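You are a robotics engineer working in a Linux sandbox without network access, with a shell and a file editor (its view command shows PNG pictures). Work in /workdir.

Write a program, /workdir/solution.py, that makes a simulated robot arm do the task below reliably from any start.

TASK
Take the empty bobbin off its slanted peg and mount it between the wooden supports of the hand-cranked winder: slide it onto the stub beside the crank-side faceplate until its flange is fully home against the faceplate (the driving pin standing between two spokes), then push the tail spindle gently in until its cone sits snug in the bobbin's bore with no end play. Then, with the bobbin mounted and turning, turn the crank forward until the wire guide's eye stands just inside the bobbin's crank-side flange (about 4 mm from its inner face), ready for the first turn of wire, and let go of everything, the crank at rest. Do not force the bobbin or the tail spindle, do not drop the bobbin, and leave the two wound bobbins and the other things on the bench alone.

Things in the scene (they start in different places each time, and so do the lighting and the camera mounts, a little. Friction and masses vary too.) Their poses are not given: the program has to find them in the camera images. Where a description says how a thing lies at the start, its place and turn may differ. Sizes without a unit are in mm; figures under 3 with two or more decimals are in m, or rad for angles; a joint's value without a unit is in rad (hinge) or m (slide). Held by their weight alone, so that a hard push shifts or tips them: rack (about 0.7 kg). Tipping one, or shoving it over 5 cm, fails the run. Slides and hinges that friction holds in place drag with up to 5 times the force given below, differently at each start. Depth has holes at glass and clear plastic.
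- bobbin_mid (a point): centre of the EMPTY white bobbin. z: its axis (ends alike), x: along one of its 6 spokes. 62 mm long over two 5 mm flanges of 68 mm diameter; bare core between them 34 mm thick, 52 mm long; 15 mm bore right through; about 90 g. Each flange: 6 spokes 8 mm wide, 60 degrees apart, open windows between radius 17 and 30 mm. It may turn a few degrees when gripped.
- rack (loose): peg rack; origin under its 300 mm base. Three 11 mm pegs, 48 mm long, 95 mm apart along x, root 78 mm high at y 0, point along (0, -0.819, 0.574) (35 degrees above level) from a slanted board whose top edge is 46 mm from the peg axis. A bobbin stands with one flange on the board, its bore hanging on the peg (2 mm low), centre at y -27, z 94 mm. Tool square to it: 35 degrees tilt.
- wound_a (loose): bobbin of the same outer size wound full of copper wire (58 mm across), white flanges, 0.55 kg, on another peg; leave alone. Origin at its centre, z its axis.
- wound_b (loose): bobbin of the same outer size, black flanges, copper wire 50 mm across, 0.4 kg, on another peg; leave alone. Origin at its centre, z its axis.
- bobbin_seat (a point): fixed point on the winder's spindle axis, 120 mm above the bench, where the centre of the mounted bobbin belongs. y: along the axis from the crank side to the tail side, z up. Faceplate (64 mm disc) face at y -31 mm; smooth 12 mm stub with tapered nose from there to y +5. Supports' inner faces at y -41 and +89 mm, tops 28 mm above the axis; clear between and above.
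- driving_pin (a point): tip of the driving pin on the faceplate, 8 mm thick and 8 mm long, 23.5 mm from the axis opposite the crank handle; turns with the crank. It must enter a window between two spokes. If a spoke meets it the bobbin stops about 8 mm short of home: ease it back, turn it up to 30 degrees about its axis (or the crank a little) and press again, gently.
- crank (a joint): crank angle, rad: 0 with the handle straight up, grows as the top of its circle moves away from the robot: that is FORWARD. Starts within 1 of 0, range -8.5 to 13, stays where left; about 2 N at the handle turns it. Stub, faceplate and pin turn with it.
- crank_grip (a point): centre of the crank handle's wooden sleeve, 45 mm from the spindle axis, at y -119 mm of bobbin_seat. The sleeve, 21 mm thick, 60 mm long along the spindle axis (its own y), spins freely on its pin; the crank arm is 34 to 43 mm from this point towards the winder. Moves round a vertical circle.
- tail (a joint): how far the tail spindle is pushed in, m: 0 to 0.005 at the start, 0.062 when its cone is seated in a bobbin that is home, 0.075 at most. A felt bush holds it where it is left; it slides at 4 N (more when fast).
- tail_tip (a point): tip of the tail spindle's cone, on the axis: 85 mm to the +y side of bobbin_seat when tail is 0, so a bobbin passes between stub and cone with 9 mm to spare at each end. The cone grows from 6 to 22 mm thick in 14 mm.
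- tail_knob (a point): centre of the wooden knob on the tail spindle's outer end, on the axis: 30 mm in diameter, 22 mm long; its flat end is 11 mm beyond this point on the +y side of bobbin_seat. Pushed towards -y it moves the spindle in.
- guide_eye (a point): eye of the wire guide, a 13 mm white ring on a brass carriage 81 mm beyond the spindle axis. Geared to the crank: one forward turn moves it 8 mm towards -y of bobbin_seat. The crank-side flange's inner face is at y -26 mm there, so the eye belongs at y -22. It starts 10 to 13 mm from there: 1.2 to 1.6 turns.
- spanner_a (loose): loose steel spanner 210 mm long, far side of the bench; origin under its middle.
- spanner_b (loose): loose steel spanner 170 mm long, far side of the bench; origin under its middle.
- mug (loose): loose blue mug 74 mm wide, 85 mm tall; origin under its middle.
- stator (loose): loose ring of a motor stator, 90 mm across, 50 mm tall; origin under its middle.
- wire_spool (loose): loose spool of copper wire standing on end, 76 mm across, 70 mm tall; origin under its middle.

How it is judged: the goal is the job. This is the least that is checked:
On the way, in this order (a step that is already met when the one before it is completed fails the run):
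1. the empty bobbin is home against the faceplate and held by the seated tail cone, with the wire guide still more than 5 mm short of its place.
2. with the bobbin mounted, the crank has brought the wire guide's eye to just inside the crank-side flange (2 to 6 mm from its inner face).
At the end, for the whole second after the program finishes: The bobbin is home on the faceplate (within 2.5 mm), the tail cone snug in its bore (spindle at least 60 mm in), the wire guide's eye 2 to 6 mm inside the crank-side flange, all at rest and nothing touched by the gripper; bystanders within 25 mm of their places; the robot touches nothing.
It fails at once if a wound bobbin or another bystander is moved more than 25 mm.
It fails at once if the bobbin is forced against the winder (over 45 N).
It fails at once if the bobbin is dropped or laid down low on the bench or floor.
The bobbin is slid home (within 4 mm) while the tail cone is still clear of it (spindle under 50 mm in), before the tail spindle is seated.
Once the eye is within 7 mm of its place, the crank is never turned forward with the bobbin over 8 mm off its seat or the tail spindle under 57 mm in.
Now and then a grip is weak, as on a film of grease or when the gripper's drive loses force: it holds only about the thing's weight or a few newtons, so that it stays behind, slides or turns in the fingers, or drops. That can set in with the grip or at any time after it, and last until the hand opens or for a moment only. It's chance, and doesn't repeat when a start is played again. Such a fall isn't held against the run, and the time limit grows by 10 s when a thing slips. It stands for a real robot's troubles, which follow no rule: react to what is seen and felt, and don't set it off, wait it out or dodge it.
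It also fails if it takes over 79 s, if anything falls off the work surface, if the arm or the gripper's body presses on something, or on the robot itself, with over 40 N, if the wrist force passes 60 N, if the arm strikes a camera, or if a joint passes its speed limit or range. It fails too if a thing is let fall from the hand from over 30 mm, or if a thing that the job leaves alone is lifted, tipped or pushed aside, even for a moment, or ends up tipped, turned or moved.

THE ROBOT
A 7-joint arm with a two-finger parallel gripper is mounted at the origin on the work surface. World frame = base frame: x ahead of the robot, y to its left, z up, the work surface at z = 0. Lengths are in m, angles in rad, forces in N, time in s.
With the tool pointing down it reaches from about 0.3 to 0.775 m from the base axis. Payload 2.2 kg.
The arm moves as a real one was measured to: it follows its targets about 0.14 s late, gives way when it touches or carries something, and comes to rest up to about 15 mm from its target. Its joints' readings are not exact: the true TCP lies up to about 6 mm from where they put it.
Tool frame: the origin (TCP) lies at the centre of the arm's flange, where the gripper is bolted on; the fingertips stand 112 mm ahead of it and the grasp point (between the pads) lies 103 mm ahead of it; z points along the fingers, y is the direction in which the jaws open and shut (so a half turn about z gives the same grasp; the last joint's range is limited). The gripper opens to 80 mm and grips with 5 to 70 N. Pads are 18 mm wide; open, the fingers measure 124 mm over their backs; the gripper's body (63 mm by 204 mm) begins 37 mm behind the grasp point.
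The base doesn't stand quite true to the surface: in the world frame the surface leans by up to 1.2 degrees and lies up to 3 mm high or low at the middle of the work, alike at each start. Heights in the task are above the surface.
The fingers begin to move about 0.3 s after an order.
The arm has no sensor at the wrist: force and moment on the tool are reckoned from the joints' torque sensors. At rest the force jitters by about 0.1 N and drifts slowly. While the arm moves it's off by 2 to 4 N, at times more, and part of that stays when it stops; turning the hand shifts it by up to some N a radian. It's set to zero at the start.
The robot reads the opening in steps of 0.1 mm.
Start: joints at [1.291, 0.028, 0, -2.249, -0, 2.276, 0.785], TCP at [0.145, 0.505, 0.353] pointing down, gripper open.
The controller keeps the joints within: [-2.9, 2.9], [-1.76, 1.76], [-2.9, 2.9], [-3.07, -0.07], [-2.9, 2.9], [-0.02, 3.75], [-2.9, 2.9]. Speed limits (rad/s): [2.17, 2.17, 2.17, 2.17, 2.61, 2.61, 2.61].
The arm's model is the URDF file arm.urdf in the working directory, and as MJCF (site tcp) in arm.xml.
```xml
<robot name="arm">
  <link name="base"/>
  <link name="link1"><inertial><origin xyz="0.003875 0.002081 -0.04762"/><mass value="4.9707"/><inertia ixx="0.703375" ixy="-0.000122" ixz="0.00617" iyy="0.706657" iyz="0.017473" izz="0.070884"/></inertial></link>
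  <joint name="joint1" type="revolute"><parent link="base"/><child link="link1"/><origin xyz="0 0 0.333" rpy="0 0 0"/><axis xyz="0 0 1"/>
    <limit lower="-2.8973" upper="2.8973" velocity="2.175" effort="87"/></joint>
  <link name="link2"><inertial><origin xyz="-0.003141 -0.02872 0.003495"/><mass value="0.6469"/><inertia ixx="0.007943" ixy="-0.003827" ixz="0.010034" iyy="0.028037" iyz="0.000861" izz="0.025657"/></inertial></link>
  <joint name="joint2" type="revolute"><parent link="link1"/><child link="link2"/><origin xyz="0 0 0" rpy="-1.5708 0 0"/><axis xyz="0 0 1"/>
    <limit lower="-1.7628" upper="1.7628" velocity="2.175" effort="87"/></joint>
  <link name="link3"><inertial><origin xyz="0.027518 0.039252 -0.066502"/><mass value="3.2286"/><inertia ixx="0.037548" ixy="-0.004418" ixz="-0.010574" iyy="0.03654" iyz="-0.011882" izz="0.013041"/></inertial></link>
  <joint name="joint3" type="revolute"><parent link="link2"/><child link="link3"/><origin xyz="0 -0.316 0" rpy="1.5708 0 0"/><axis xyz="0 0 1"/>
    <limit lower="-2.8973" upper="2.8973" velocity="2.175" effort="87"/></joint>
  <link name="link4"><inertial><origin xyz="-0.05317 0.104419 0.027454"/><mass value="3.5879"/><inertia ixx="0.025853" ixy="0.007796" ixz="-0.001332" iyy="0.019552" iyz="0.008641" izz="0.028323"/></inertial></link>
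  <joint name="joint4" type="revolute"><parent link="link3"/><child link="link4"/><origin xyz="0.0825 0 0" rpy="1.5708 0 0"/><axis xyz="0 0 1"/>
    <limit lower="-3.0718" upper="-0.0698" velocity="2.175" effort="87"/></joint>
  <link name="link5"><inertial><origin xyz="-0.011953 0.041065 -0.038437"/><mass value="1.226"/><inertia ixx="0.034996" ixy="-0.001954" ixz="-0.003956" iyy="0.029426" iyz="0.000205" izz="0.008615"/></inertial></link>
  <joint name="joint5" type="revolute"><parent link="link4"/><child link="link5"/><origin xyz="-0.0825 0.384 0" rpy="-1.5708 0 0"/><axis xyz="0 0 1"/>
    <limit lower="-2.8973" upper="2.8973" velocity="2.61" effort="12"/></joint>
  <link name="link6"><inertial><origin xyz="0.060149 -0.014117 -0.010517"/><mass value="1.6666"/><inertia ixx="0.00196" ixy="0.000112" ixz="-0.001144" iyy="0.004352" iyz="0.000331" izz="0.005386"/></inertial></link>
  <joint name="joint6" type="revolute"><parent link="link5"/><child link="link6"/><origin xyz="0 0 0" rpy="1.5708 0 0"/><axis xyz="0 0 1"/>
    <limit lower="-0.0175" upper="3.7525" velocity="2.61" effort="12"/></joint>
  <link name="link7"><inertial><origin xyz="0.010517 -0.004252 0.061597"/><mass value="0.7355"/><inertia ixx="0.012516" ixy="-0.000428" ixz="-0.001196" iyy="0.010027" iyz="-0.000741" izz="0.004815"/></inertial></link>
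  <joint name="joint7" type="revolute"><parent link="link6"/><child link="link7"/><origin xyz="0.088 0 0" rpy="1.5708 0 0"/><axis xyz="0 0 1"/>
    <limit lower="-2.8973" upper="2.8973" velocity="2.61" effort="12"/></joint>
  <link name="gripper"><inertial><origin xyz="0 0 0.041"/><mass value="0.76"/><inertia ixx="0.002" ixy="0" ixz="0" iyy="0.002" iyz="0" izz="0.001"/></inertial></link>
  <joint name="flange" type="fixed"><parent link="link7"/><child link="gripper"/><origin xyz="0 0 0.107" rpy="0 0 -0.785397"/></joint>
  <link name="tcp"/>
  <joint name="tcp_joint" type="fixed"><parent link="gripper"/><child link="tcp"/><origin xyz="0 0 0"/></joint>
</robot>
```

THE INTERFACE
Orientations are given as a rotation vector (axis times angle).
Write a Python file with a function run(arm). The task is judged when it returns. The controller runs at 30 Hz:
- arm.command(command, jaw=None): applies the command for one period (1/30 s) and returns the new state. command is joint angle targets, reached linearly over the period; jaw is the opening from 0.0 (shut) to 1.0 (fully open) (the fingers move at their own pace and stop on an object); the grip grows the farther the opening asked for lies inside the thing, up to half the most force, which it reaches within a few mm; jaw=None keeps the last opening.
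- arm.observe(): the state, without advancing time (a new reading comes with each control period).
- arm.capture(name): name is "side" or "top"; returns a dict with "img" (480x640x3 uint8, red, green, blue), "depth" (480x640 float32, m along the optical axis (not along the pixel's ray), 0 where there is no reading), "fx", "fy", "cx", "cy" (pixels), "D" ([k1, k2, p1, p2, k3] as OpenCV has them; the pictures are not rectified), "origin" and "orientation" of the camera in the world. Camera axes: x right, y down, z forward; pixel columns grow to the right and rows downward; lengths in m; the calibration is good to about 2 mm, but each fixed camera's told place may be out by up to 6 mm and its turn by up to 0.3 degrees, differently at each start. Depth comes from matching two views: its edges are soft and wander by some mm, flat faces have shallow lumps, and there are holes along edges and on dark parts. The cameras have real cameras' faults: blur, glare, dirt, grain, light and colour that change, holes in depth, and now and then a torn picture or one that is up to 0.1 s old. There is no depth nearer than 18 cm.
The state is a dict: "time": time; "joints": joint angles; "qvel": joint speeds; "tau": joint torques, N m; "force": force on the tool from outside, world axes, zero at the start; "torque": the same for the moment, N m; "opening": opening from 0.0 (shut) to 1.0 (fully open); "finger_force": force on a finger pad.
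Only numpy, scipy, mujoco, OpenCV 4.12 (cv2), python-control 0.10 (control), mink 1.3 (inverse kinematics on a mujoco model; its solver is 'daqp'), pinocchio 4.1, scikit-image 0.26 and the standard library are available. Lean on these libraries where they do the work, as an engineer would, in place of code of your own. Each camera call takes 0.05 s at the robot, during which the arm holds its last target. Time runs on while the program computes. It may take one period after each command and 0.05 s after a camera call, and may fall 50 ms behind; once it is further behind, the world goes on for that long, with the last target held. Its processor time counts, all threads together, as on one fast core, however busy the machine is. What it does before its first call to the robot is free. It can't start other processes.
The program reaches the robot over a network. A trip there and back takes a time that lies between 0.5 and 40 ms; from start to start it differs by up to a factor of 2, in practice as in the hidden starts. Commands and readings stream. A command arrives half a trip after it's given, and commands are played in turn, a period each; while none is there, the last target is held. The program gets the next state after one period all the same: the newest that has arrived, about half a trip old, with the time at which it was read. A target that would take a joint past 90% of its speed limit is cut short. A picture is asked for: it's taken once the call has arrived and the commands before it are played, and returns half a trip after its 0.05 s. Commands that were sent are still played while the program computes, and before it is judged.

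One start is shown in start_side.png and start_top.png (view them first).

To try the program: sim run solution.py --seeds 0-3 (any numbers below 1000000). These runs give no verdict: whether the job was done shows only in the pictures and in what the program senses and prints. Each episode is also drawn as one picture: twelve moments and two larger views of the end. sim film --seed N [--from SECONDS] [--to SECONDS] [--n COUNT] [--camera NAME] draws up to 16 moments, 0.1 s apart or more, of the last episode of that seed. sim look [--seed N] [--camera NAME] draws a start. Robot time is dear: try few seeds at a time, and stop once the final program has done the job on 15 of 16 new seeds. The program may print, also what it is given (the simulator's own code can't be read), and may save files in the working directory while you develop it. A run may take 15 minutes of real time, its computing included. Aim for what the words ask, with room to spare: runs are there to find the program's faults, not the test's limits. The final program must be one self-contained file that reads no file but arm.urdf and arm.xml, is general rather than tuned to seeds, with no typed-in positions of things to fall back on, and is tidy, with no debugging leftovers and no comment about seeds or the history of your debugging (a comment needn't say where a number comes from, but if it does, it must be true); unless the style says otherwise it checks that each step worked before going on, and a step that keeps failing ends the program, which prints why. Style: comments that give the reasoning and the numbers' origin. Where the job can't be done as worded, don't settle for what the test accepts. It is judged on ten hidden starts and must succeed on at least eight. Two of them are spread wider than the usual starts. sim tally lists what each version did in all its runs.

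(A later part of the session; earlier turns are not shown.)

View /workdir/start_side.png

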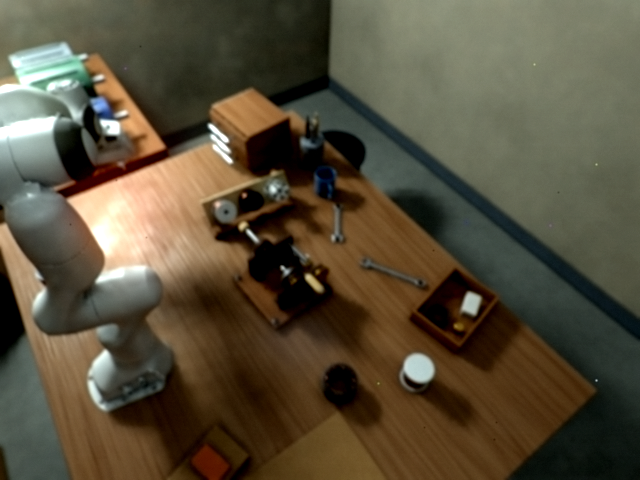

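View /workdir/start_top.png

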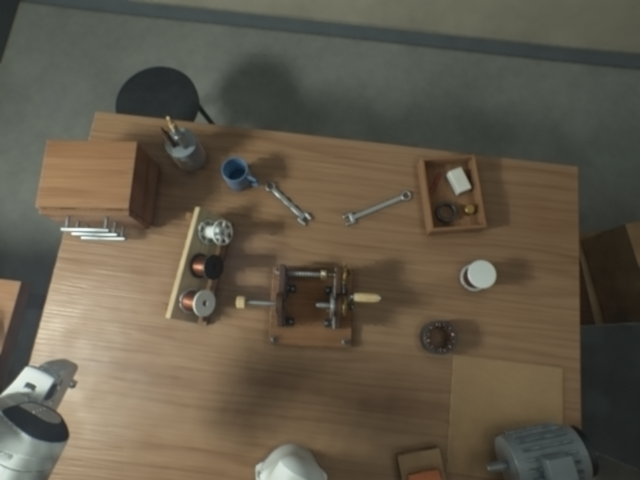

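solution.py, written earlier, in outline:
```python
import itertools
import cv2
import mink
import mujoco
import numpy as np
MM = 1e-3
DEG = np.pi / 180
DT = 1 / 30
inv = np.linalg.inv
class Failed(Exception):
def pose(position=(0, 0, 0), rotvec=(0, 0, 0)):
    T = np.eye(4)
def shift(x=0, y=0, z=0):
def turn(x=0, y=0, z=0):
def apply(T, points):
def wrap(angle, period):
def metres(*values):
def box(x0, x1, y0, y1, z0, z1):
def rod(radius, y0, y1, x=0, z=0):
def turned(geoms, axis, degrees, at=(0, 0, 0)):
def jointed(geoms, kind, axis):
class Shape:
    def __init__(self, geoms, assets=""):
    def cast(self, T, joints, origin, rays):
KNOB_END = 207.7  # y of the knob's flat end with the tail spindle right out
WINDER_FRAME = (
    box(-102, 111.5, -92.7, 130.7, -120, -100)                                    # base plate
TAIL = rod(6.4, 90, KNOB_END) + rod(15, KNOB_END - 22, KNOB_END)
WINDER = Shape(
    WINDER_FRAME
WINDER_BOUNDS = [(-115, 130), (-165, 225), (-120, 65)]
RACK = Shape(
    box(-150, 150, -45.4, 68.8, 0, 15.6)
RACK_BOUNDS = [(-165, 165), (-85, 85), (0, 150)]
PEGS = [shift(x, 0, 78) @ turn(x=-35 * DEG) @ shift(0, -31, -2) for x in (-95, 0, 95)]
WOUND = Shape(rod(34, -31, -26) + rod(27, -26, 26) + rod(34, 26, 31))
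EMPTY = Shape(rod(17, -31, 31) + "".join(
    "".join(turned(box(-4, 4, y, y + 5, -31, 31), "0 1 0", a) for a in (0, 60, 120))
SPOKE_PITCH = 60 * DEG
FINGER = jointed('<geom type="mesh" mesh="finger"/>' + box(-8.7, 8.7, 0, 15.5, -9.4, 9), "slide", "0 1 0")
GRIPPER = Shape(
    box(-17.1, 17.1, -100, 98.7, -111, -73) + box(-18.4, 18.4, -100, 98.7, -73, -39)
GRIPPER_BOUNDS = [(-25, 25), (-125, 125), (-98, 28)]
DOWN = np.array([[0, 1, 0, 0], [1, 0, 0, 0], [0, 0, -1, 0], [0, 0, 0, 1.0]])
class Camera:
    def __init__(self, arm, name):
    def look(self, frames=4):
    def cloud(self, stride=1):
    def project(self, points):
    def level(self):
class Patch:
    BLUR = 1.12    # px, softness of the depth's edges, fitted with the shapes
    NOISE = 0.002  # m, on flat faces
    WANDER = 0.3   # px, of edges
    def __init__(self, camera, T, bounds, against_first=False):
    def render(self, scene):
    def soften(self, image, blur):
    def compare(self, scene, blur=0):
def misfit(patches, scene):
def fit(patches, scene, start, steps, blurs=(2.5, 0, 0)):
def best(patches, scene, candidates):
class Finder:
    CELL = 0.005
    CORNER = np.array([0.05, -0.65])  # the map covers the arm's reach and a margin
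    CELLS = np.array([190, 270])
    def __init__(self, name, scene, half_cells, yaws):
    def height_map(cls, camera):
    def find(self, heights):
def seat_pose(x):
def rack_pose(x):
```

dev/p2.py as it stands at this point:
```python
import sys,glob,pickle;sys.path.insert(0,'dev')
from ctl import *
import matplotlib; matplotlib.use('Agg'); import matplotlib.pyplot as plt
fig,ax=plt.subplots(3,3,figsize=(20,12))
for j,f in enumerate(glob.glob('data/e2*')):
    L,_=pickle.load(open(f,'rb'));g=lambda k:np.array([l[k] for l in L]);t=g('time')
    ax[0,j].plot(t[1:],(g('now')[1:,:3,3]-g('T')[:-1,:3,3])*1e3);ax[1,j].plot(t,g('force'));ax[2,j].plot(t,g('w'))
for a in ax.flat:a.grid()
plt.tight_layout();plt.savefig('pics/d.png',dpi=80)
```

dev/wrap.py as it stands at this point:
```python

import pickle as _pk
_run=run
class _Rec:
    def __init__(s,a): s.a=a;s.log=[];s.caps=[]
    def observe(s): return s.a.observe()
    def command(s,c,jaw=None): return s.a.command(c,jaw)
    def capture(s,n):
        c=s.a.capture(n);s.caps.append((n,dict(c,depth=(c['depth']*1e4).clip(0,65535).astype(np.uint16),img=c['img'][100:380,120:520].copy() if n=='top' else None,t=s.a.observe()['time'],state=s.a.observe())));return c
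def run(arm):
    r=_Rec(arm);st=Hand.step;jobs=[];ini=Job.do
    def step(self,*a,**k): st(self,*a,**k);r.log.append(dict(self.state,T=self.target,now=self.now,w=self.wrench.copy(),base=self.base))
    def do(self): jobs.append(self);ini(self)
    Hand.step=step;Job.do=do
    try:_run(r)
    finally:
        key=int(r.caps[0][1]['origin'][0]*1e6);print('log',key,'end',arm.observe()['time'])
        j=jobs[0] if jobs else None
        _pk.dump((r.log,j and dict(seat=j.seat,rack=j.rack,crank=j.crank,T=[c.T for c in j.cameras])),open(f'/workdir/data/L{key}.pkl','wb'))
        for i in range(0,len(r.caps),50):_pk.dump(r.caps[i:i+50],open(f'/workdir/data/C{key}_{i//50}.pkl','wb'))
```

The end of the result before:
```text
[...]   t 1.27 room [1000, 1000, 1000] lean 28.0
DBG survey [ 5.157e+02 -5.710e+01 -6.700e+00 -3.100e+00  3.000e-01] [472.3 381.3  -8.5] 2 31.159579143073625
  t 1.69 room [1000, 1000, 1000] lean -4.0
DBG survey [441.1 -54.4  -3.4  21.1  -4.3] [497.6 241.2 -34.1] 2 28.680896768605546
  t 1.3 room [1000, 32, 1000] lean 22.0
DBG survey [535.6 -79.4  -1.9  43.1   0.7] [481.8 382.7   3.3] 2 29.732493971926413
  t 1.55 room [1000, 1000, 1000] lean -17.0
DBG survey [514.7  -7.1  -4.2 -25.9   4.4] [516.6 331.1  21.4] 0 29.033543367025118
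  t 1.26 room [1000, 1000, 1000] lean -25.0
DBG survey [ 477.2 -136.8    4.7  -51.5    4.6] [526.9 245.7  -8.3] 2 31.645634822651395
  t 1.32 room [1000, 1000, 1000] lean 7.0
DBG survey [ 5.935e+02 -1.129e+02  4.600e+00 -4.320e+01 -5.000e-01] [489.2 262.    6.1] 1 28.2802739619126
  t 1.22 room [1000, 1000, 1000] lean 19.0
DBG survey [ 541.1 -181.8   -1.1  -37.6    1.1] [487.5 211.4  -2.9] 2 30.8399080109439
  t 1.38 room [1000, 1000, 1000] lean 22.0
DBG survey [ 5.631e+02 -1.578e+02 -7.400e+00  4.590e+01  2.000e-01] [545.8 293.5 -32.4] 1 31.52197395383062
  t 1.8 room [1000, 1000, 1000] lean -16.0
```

```bash
cd /workdir; rm data/e1* ; cat > dev/go.sh <<'E'
cd /workdir; cat solution.py ${2:-/dev/null} dev/wrap.py > dev/run.py; sim run dev/run.py --seeds $1
E
cat > dev/pl.py <<'E'
import sys,pickle,numpy as np
import matplotlib; matplotlib.use('Agg'); import matplotlib.pyplot as plt
ks=[a for a in sys.argv[1:] if ':' not in a];tr=[a for a in sys.argv[1:] if ':' in a]
fig,ax=plt.subplots(5,len(ks),figsize=(20,15),squeeze=False)
for j,k in enumerate(ks):
    L,J=pickle.load(open(f'data/L{k}.pkl','rb'))
    if tr: a,b=map(float,tr[min(j,len(tr)-1)].split(':'));L=[l for l in L if a<l['time']<b]
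    g=lambda k:np.array([l[k] for l in L]);t=g('time');Si=np.linalg.inv(J['seat']);N=Si@g('now');T=Si@g('T')
    ax[0,j].plot(t,N[:,:3,3]*1e3);ax[1,j].plot(t[1:],(N[1:,:3,3]-T[:-1,:3,3])*1e3);ax[1,j].set_ylim(-10,10);ax[2,j].plot(t,g('force')@Si[:3,:3].T);ax[3,j].plot(t,g('w')[:,:3]);ax[4,j].plot(t,g('opening')*80,t,g('finger_force'))
for a in ax.flat:a.grid()
plt.tight_layout();plt.savefig('pics/d.png',dpi=90)
E
bash dev/go.sh 4; bash dev/go.sh 2
```

```text
seed 4: ran (26.12 s, 1.56 s of it while the program computed)
  peaks (forces smoothed over 0.04 s; joint_speed as a share of its limit): {'wrist_N': 20.37, 'joint_speed': 0.67}
  printed:
    DBG survey [ 5.156e+02 -5.710e+01 -6.700e+00 -3.000e+00  3.000e-01] [472.2 381.3  -8.4] 2 31.229951689985487
    DBG hand 4.35 [-6.4  1.7 -4.8]
    DBG crank 4.35 -2.450530037587573
    DBG grip 6.55 33.45093167701863 1.0
    DBG held 10.5417 [ 1.7  0.3  2.8 -1.3  2.4  1.5 56.2]
    DBG lean [-3.68048173  0.09719399]
    DBG pressed 15.25 [ 0.1 -1.4 -0. ]
    DBG inspect 18.7167 [ 0.6  0.1 -9.3] 3119.3436558466037
    DBG tail 23.3 0.048508363260418574 13.249332224272857
    DBG tail 24.6333 0.06378941167035279 20.446022274988415
    Stopped: the hand ran into something
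    log 305311 end 24.8
seed 4 drawn, picture: /workdir/pics/film_18_4.png
1 run
seed 2: ran (34.81 s, 1.01 s of it while the program computed)
  peaks (forces smoothed over 0.04 s; joint_speed as a share of its limit): {'wrist_N': 22.07, 'joint_speed': 0.66}
  printed:
    DBG survey [ 512.7 -130.9   -6.6   42.5    1.7] [536.4 256.9 -30.3] 0 32.94979634381093
    DBG hand 5.4833 [6.8 7.2 2.8]
    DBG turned 8.2667 [66.44979634 66.46422079] 20.114285714285714
    DBG hand 13.0667 [-4.4 -1.1 -2.3]
    DBG crank 13.0667 65.05628816110413
    DBG grip 15.2417 33.45093167701863 1.0
    DBG held 19.3167 [  2.9   0.2   3.6   2.3   1.9   3.1 -33.4]
    DBG lean [  2.10649182 -24.49511289]
    DBG pressed 24.0583 [ 1.4 -0.2  1.9]
    DBG inspect 27.5583 [  2.7   3.1 -12.6] 3293.75284703917
    DBG tail 32.05 0.04878544193377879 14.589791299607791
    DBG tail 33.35 0.06293535857687566 22.233761688837077
    Stopped: the hand ran into something
    log 315669 end 33.4833
seed 2 drawn, picture: /workdir/pics/film_19_2.png
1 run
```

```bash
cd /workdir; python dev/pl.py 305311 315669
```

View /workdir/pics/d.png

View /workdir/pics/film_19_2.png

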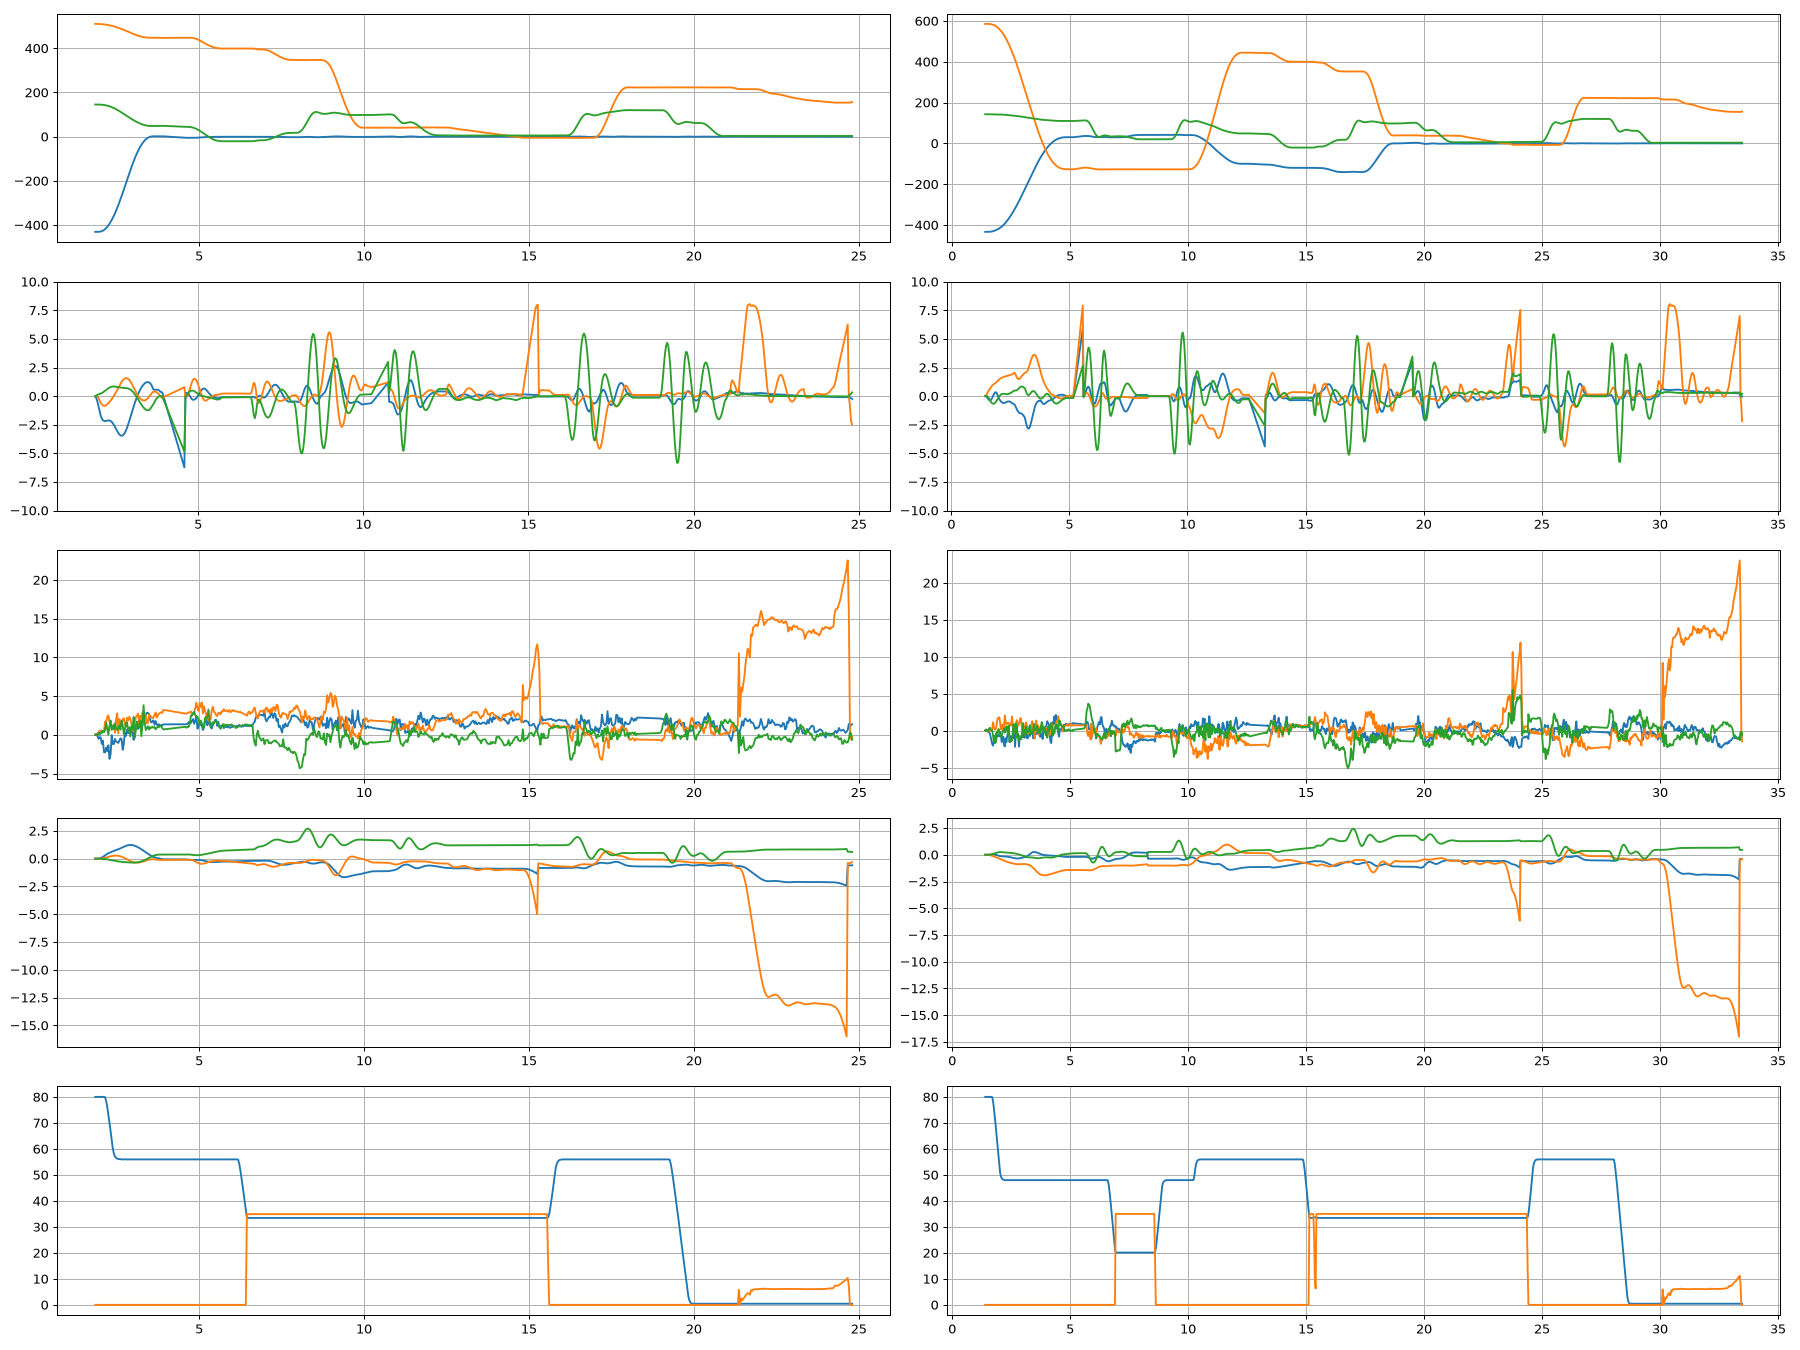

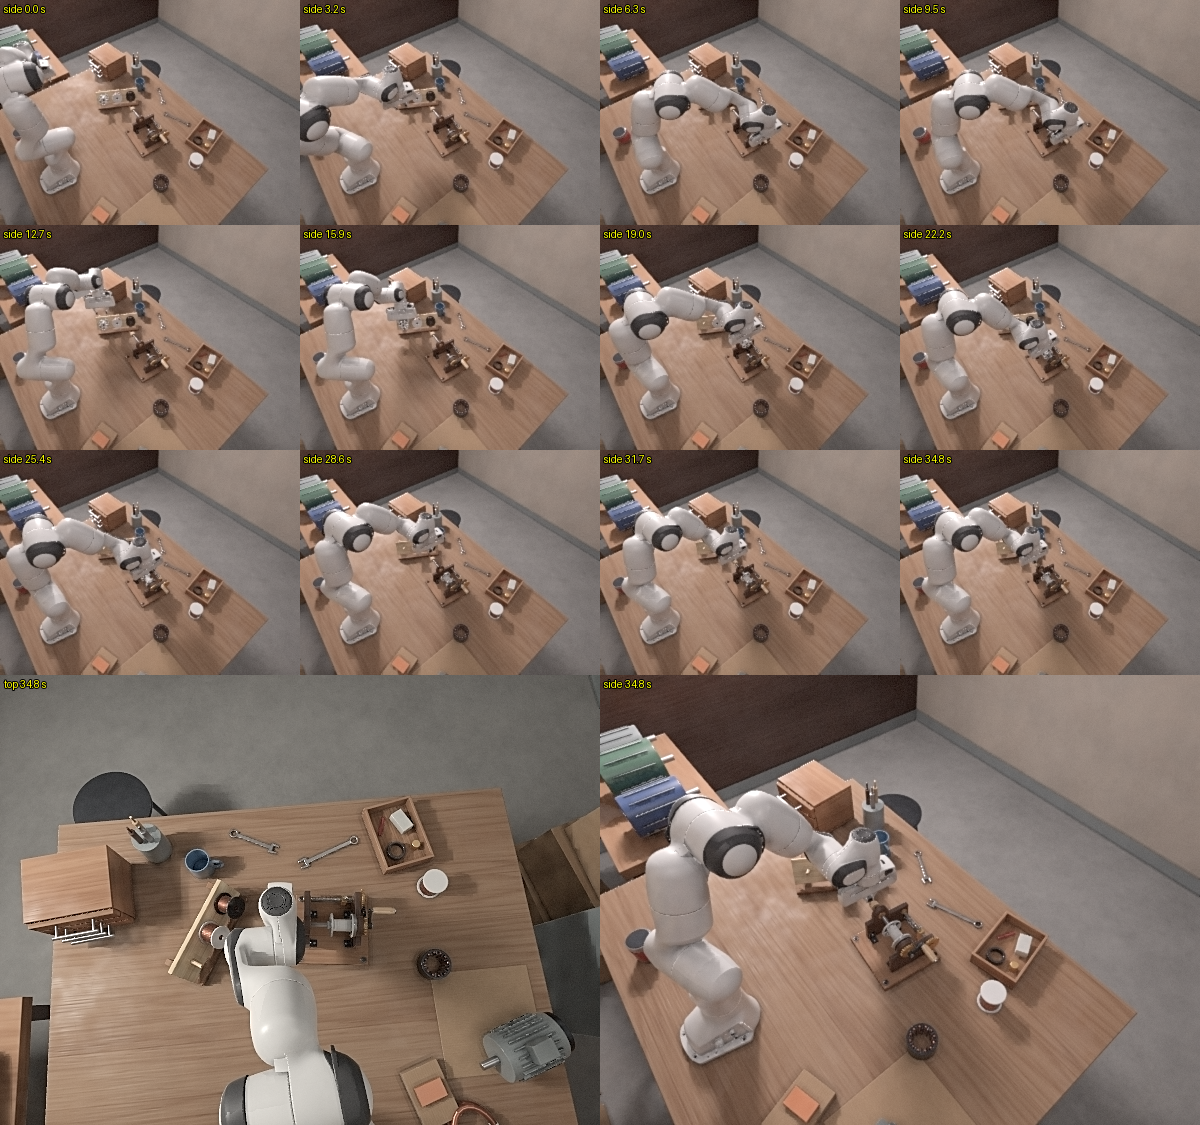

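```bash
cd /workdir; cat > dev/lib.py <<'E'
import sys,pickle,glob,numpy as np;sys.path[:0]=['.','dev']
import solution as S
from solution import *
import matplotlib; matplotlib.use('Agg'); import matplotlib.pyplot as plt
np.set_printoptions(precision=1,suppress=True,linewidth=170)
class Replay:
    def __init__(s,key):
        s.caps=[c for f in sorted(glob.glob(f'data/C{key}_*')) for c in pickle.load(open(f,'rb'))];s.L,s.J=pickle.load(open(f'data/L{key}.pkl','rb'));s.seek(0)
        s.cams=[Camera(s,'top'),Camera(s,'side')]
        for c,T in zip(s.cams,s.J['T']):c.T=T
        s.h=Hand(s)
    def observe(s):return s.L[0]
    def seek(s,t):s.q={n:[c for m,c in s.caps if m==n and c['t']>=t] for n in('top','side')}
    def capture(s,n):
        c=s.last=s.q[n].pop(0);return dict(c,depth=c['depth'].astype(np.float32)/1e4)
    def at(s,t,cam,n):
        "pictures that ended at time t"
        s.q[cam.name]=[c for m,c in s.caps if m==cam.name and c['t']<=t+.01][-n:];imgs=[c['img'] for c in s.q[cam.name]];cam.look(n);st=s.last['state']
        after=[l for l in s.L if l['time']>t] or s.L[-1:]
        return after[0]['base']@s.h.forward(st['joints']),st,imgs
E
cat > dev/t8.py <<'E'
from lib import *
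fig,ax=plt.subplots(2,3,figsize=(18,12))
for i,(k,t) in enumerate(((305311,10.5417),(315669,19.3167))):
    r=Replay(k);T,st,_=r.at(t,r.cams[1],4);p=Patch(r.cams[1],T,[(-55,45),(-125,125),(-98,55)],True)
    sc=[(GRIPPER,T,[st['opening']*.04]*2),(EMPTY,T@inv(ON_CORE)@turn(y=.52),[])];im=p.render(sc);m=np.nanmin(p.depth)
    ax[i,0].imshow(p.depth,vmin=m,vmax=m+.4,cmap='turbo');ax[i,1].imshow(im,vmin=m,vmax=m+.4,cmap='turbo');e,s=p.compare(sc);z=np.zeros(im.shape);z[p.valid]=e/s;ax[i,2].imshow(z,vmin=-5,vmax=5,cmap='RdBu')
plt.tight_layout();plt.savefig('pics/d.png',dpi=90)
h=r.h;h.forward(st['joints']);mujoco.mj_comPos(h.model,h.data);mujoco.mj_crb(h.model,h.data);o=np.zeros(7);mujoco.mj_mulM(h.model,h.data,o,np.ones(7));print(o);mujoco.mj_forward(h.model,h.data);mujoco.mj_mulM(h.model,h.data,o,np.ones(7));print(o)
E
python dev/t8.py
```

View /workdir/pics/d.png

```text
[ 2.9  1.1  2.7  0.5 -0.   0.1  0. ]
[ 2.9  1.1  2.7  0.5 -0.   0.1  0. ]
```

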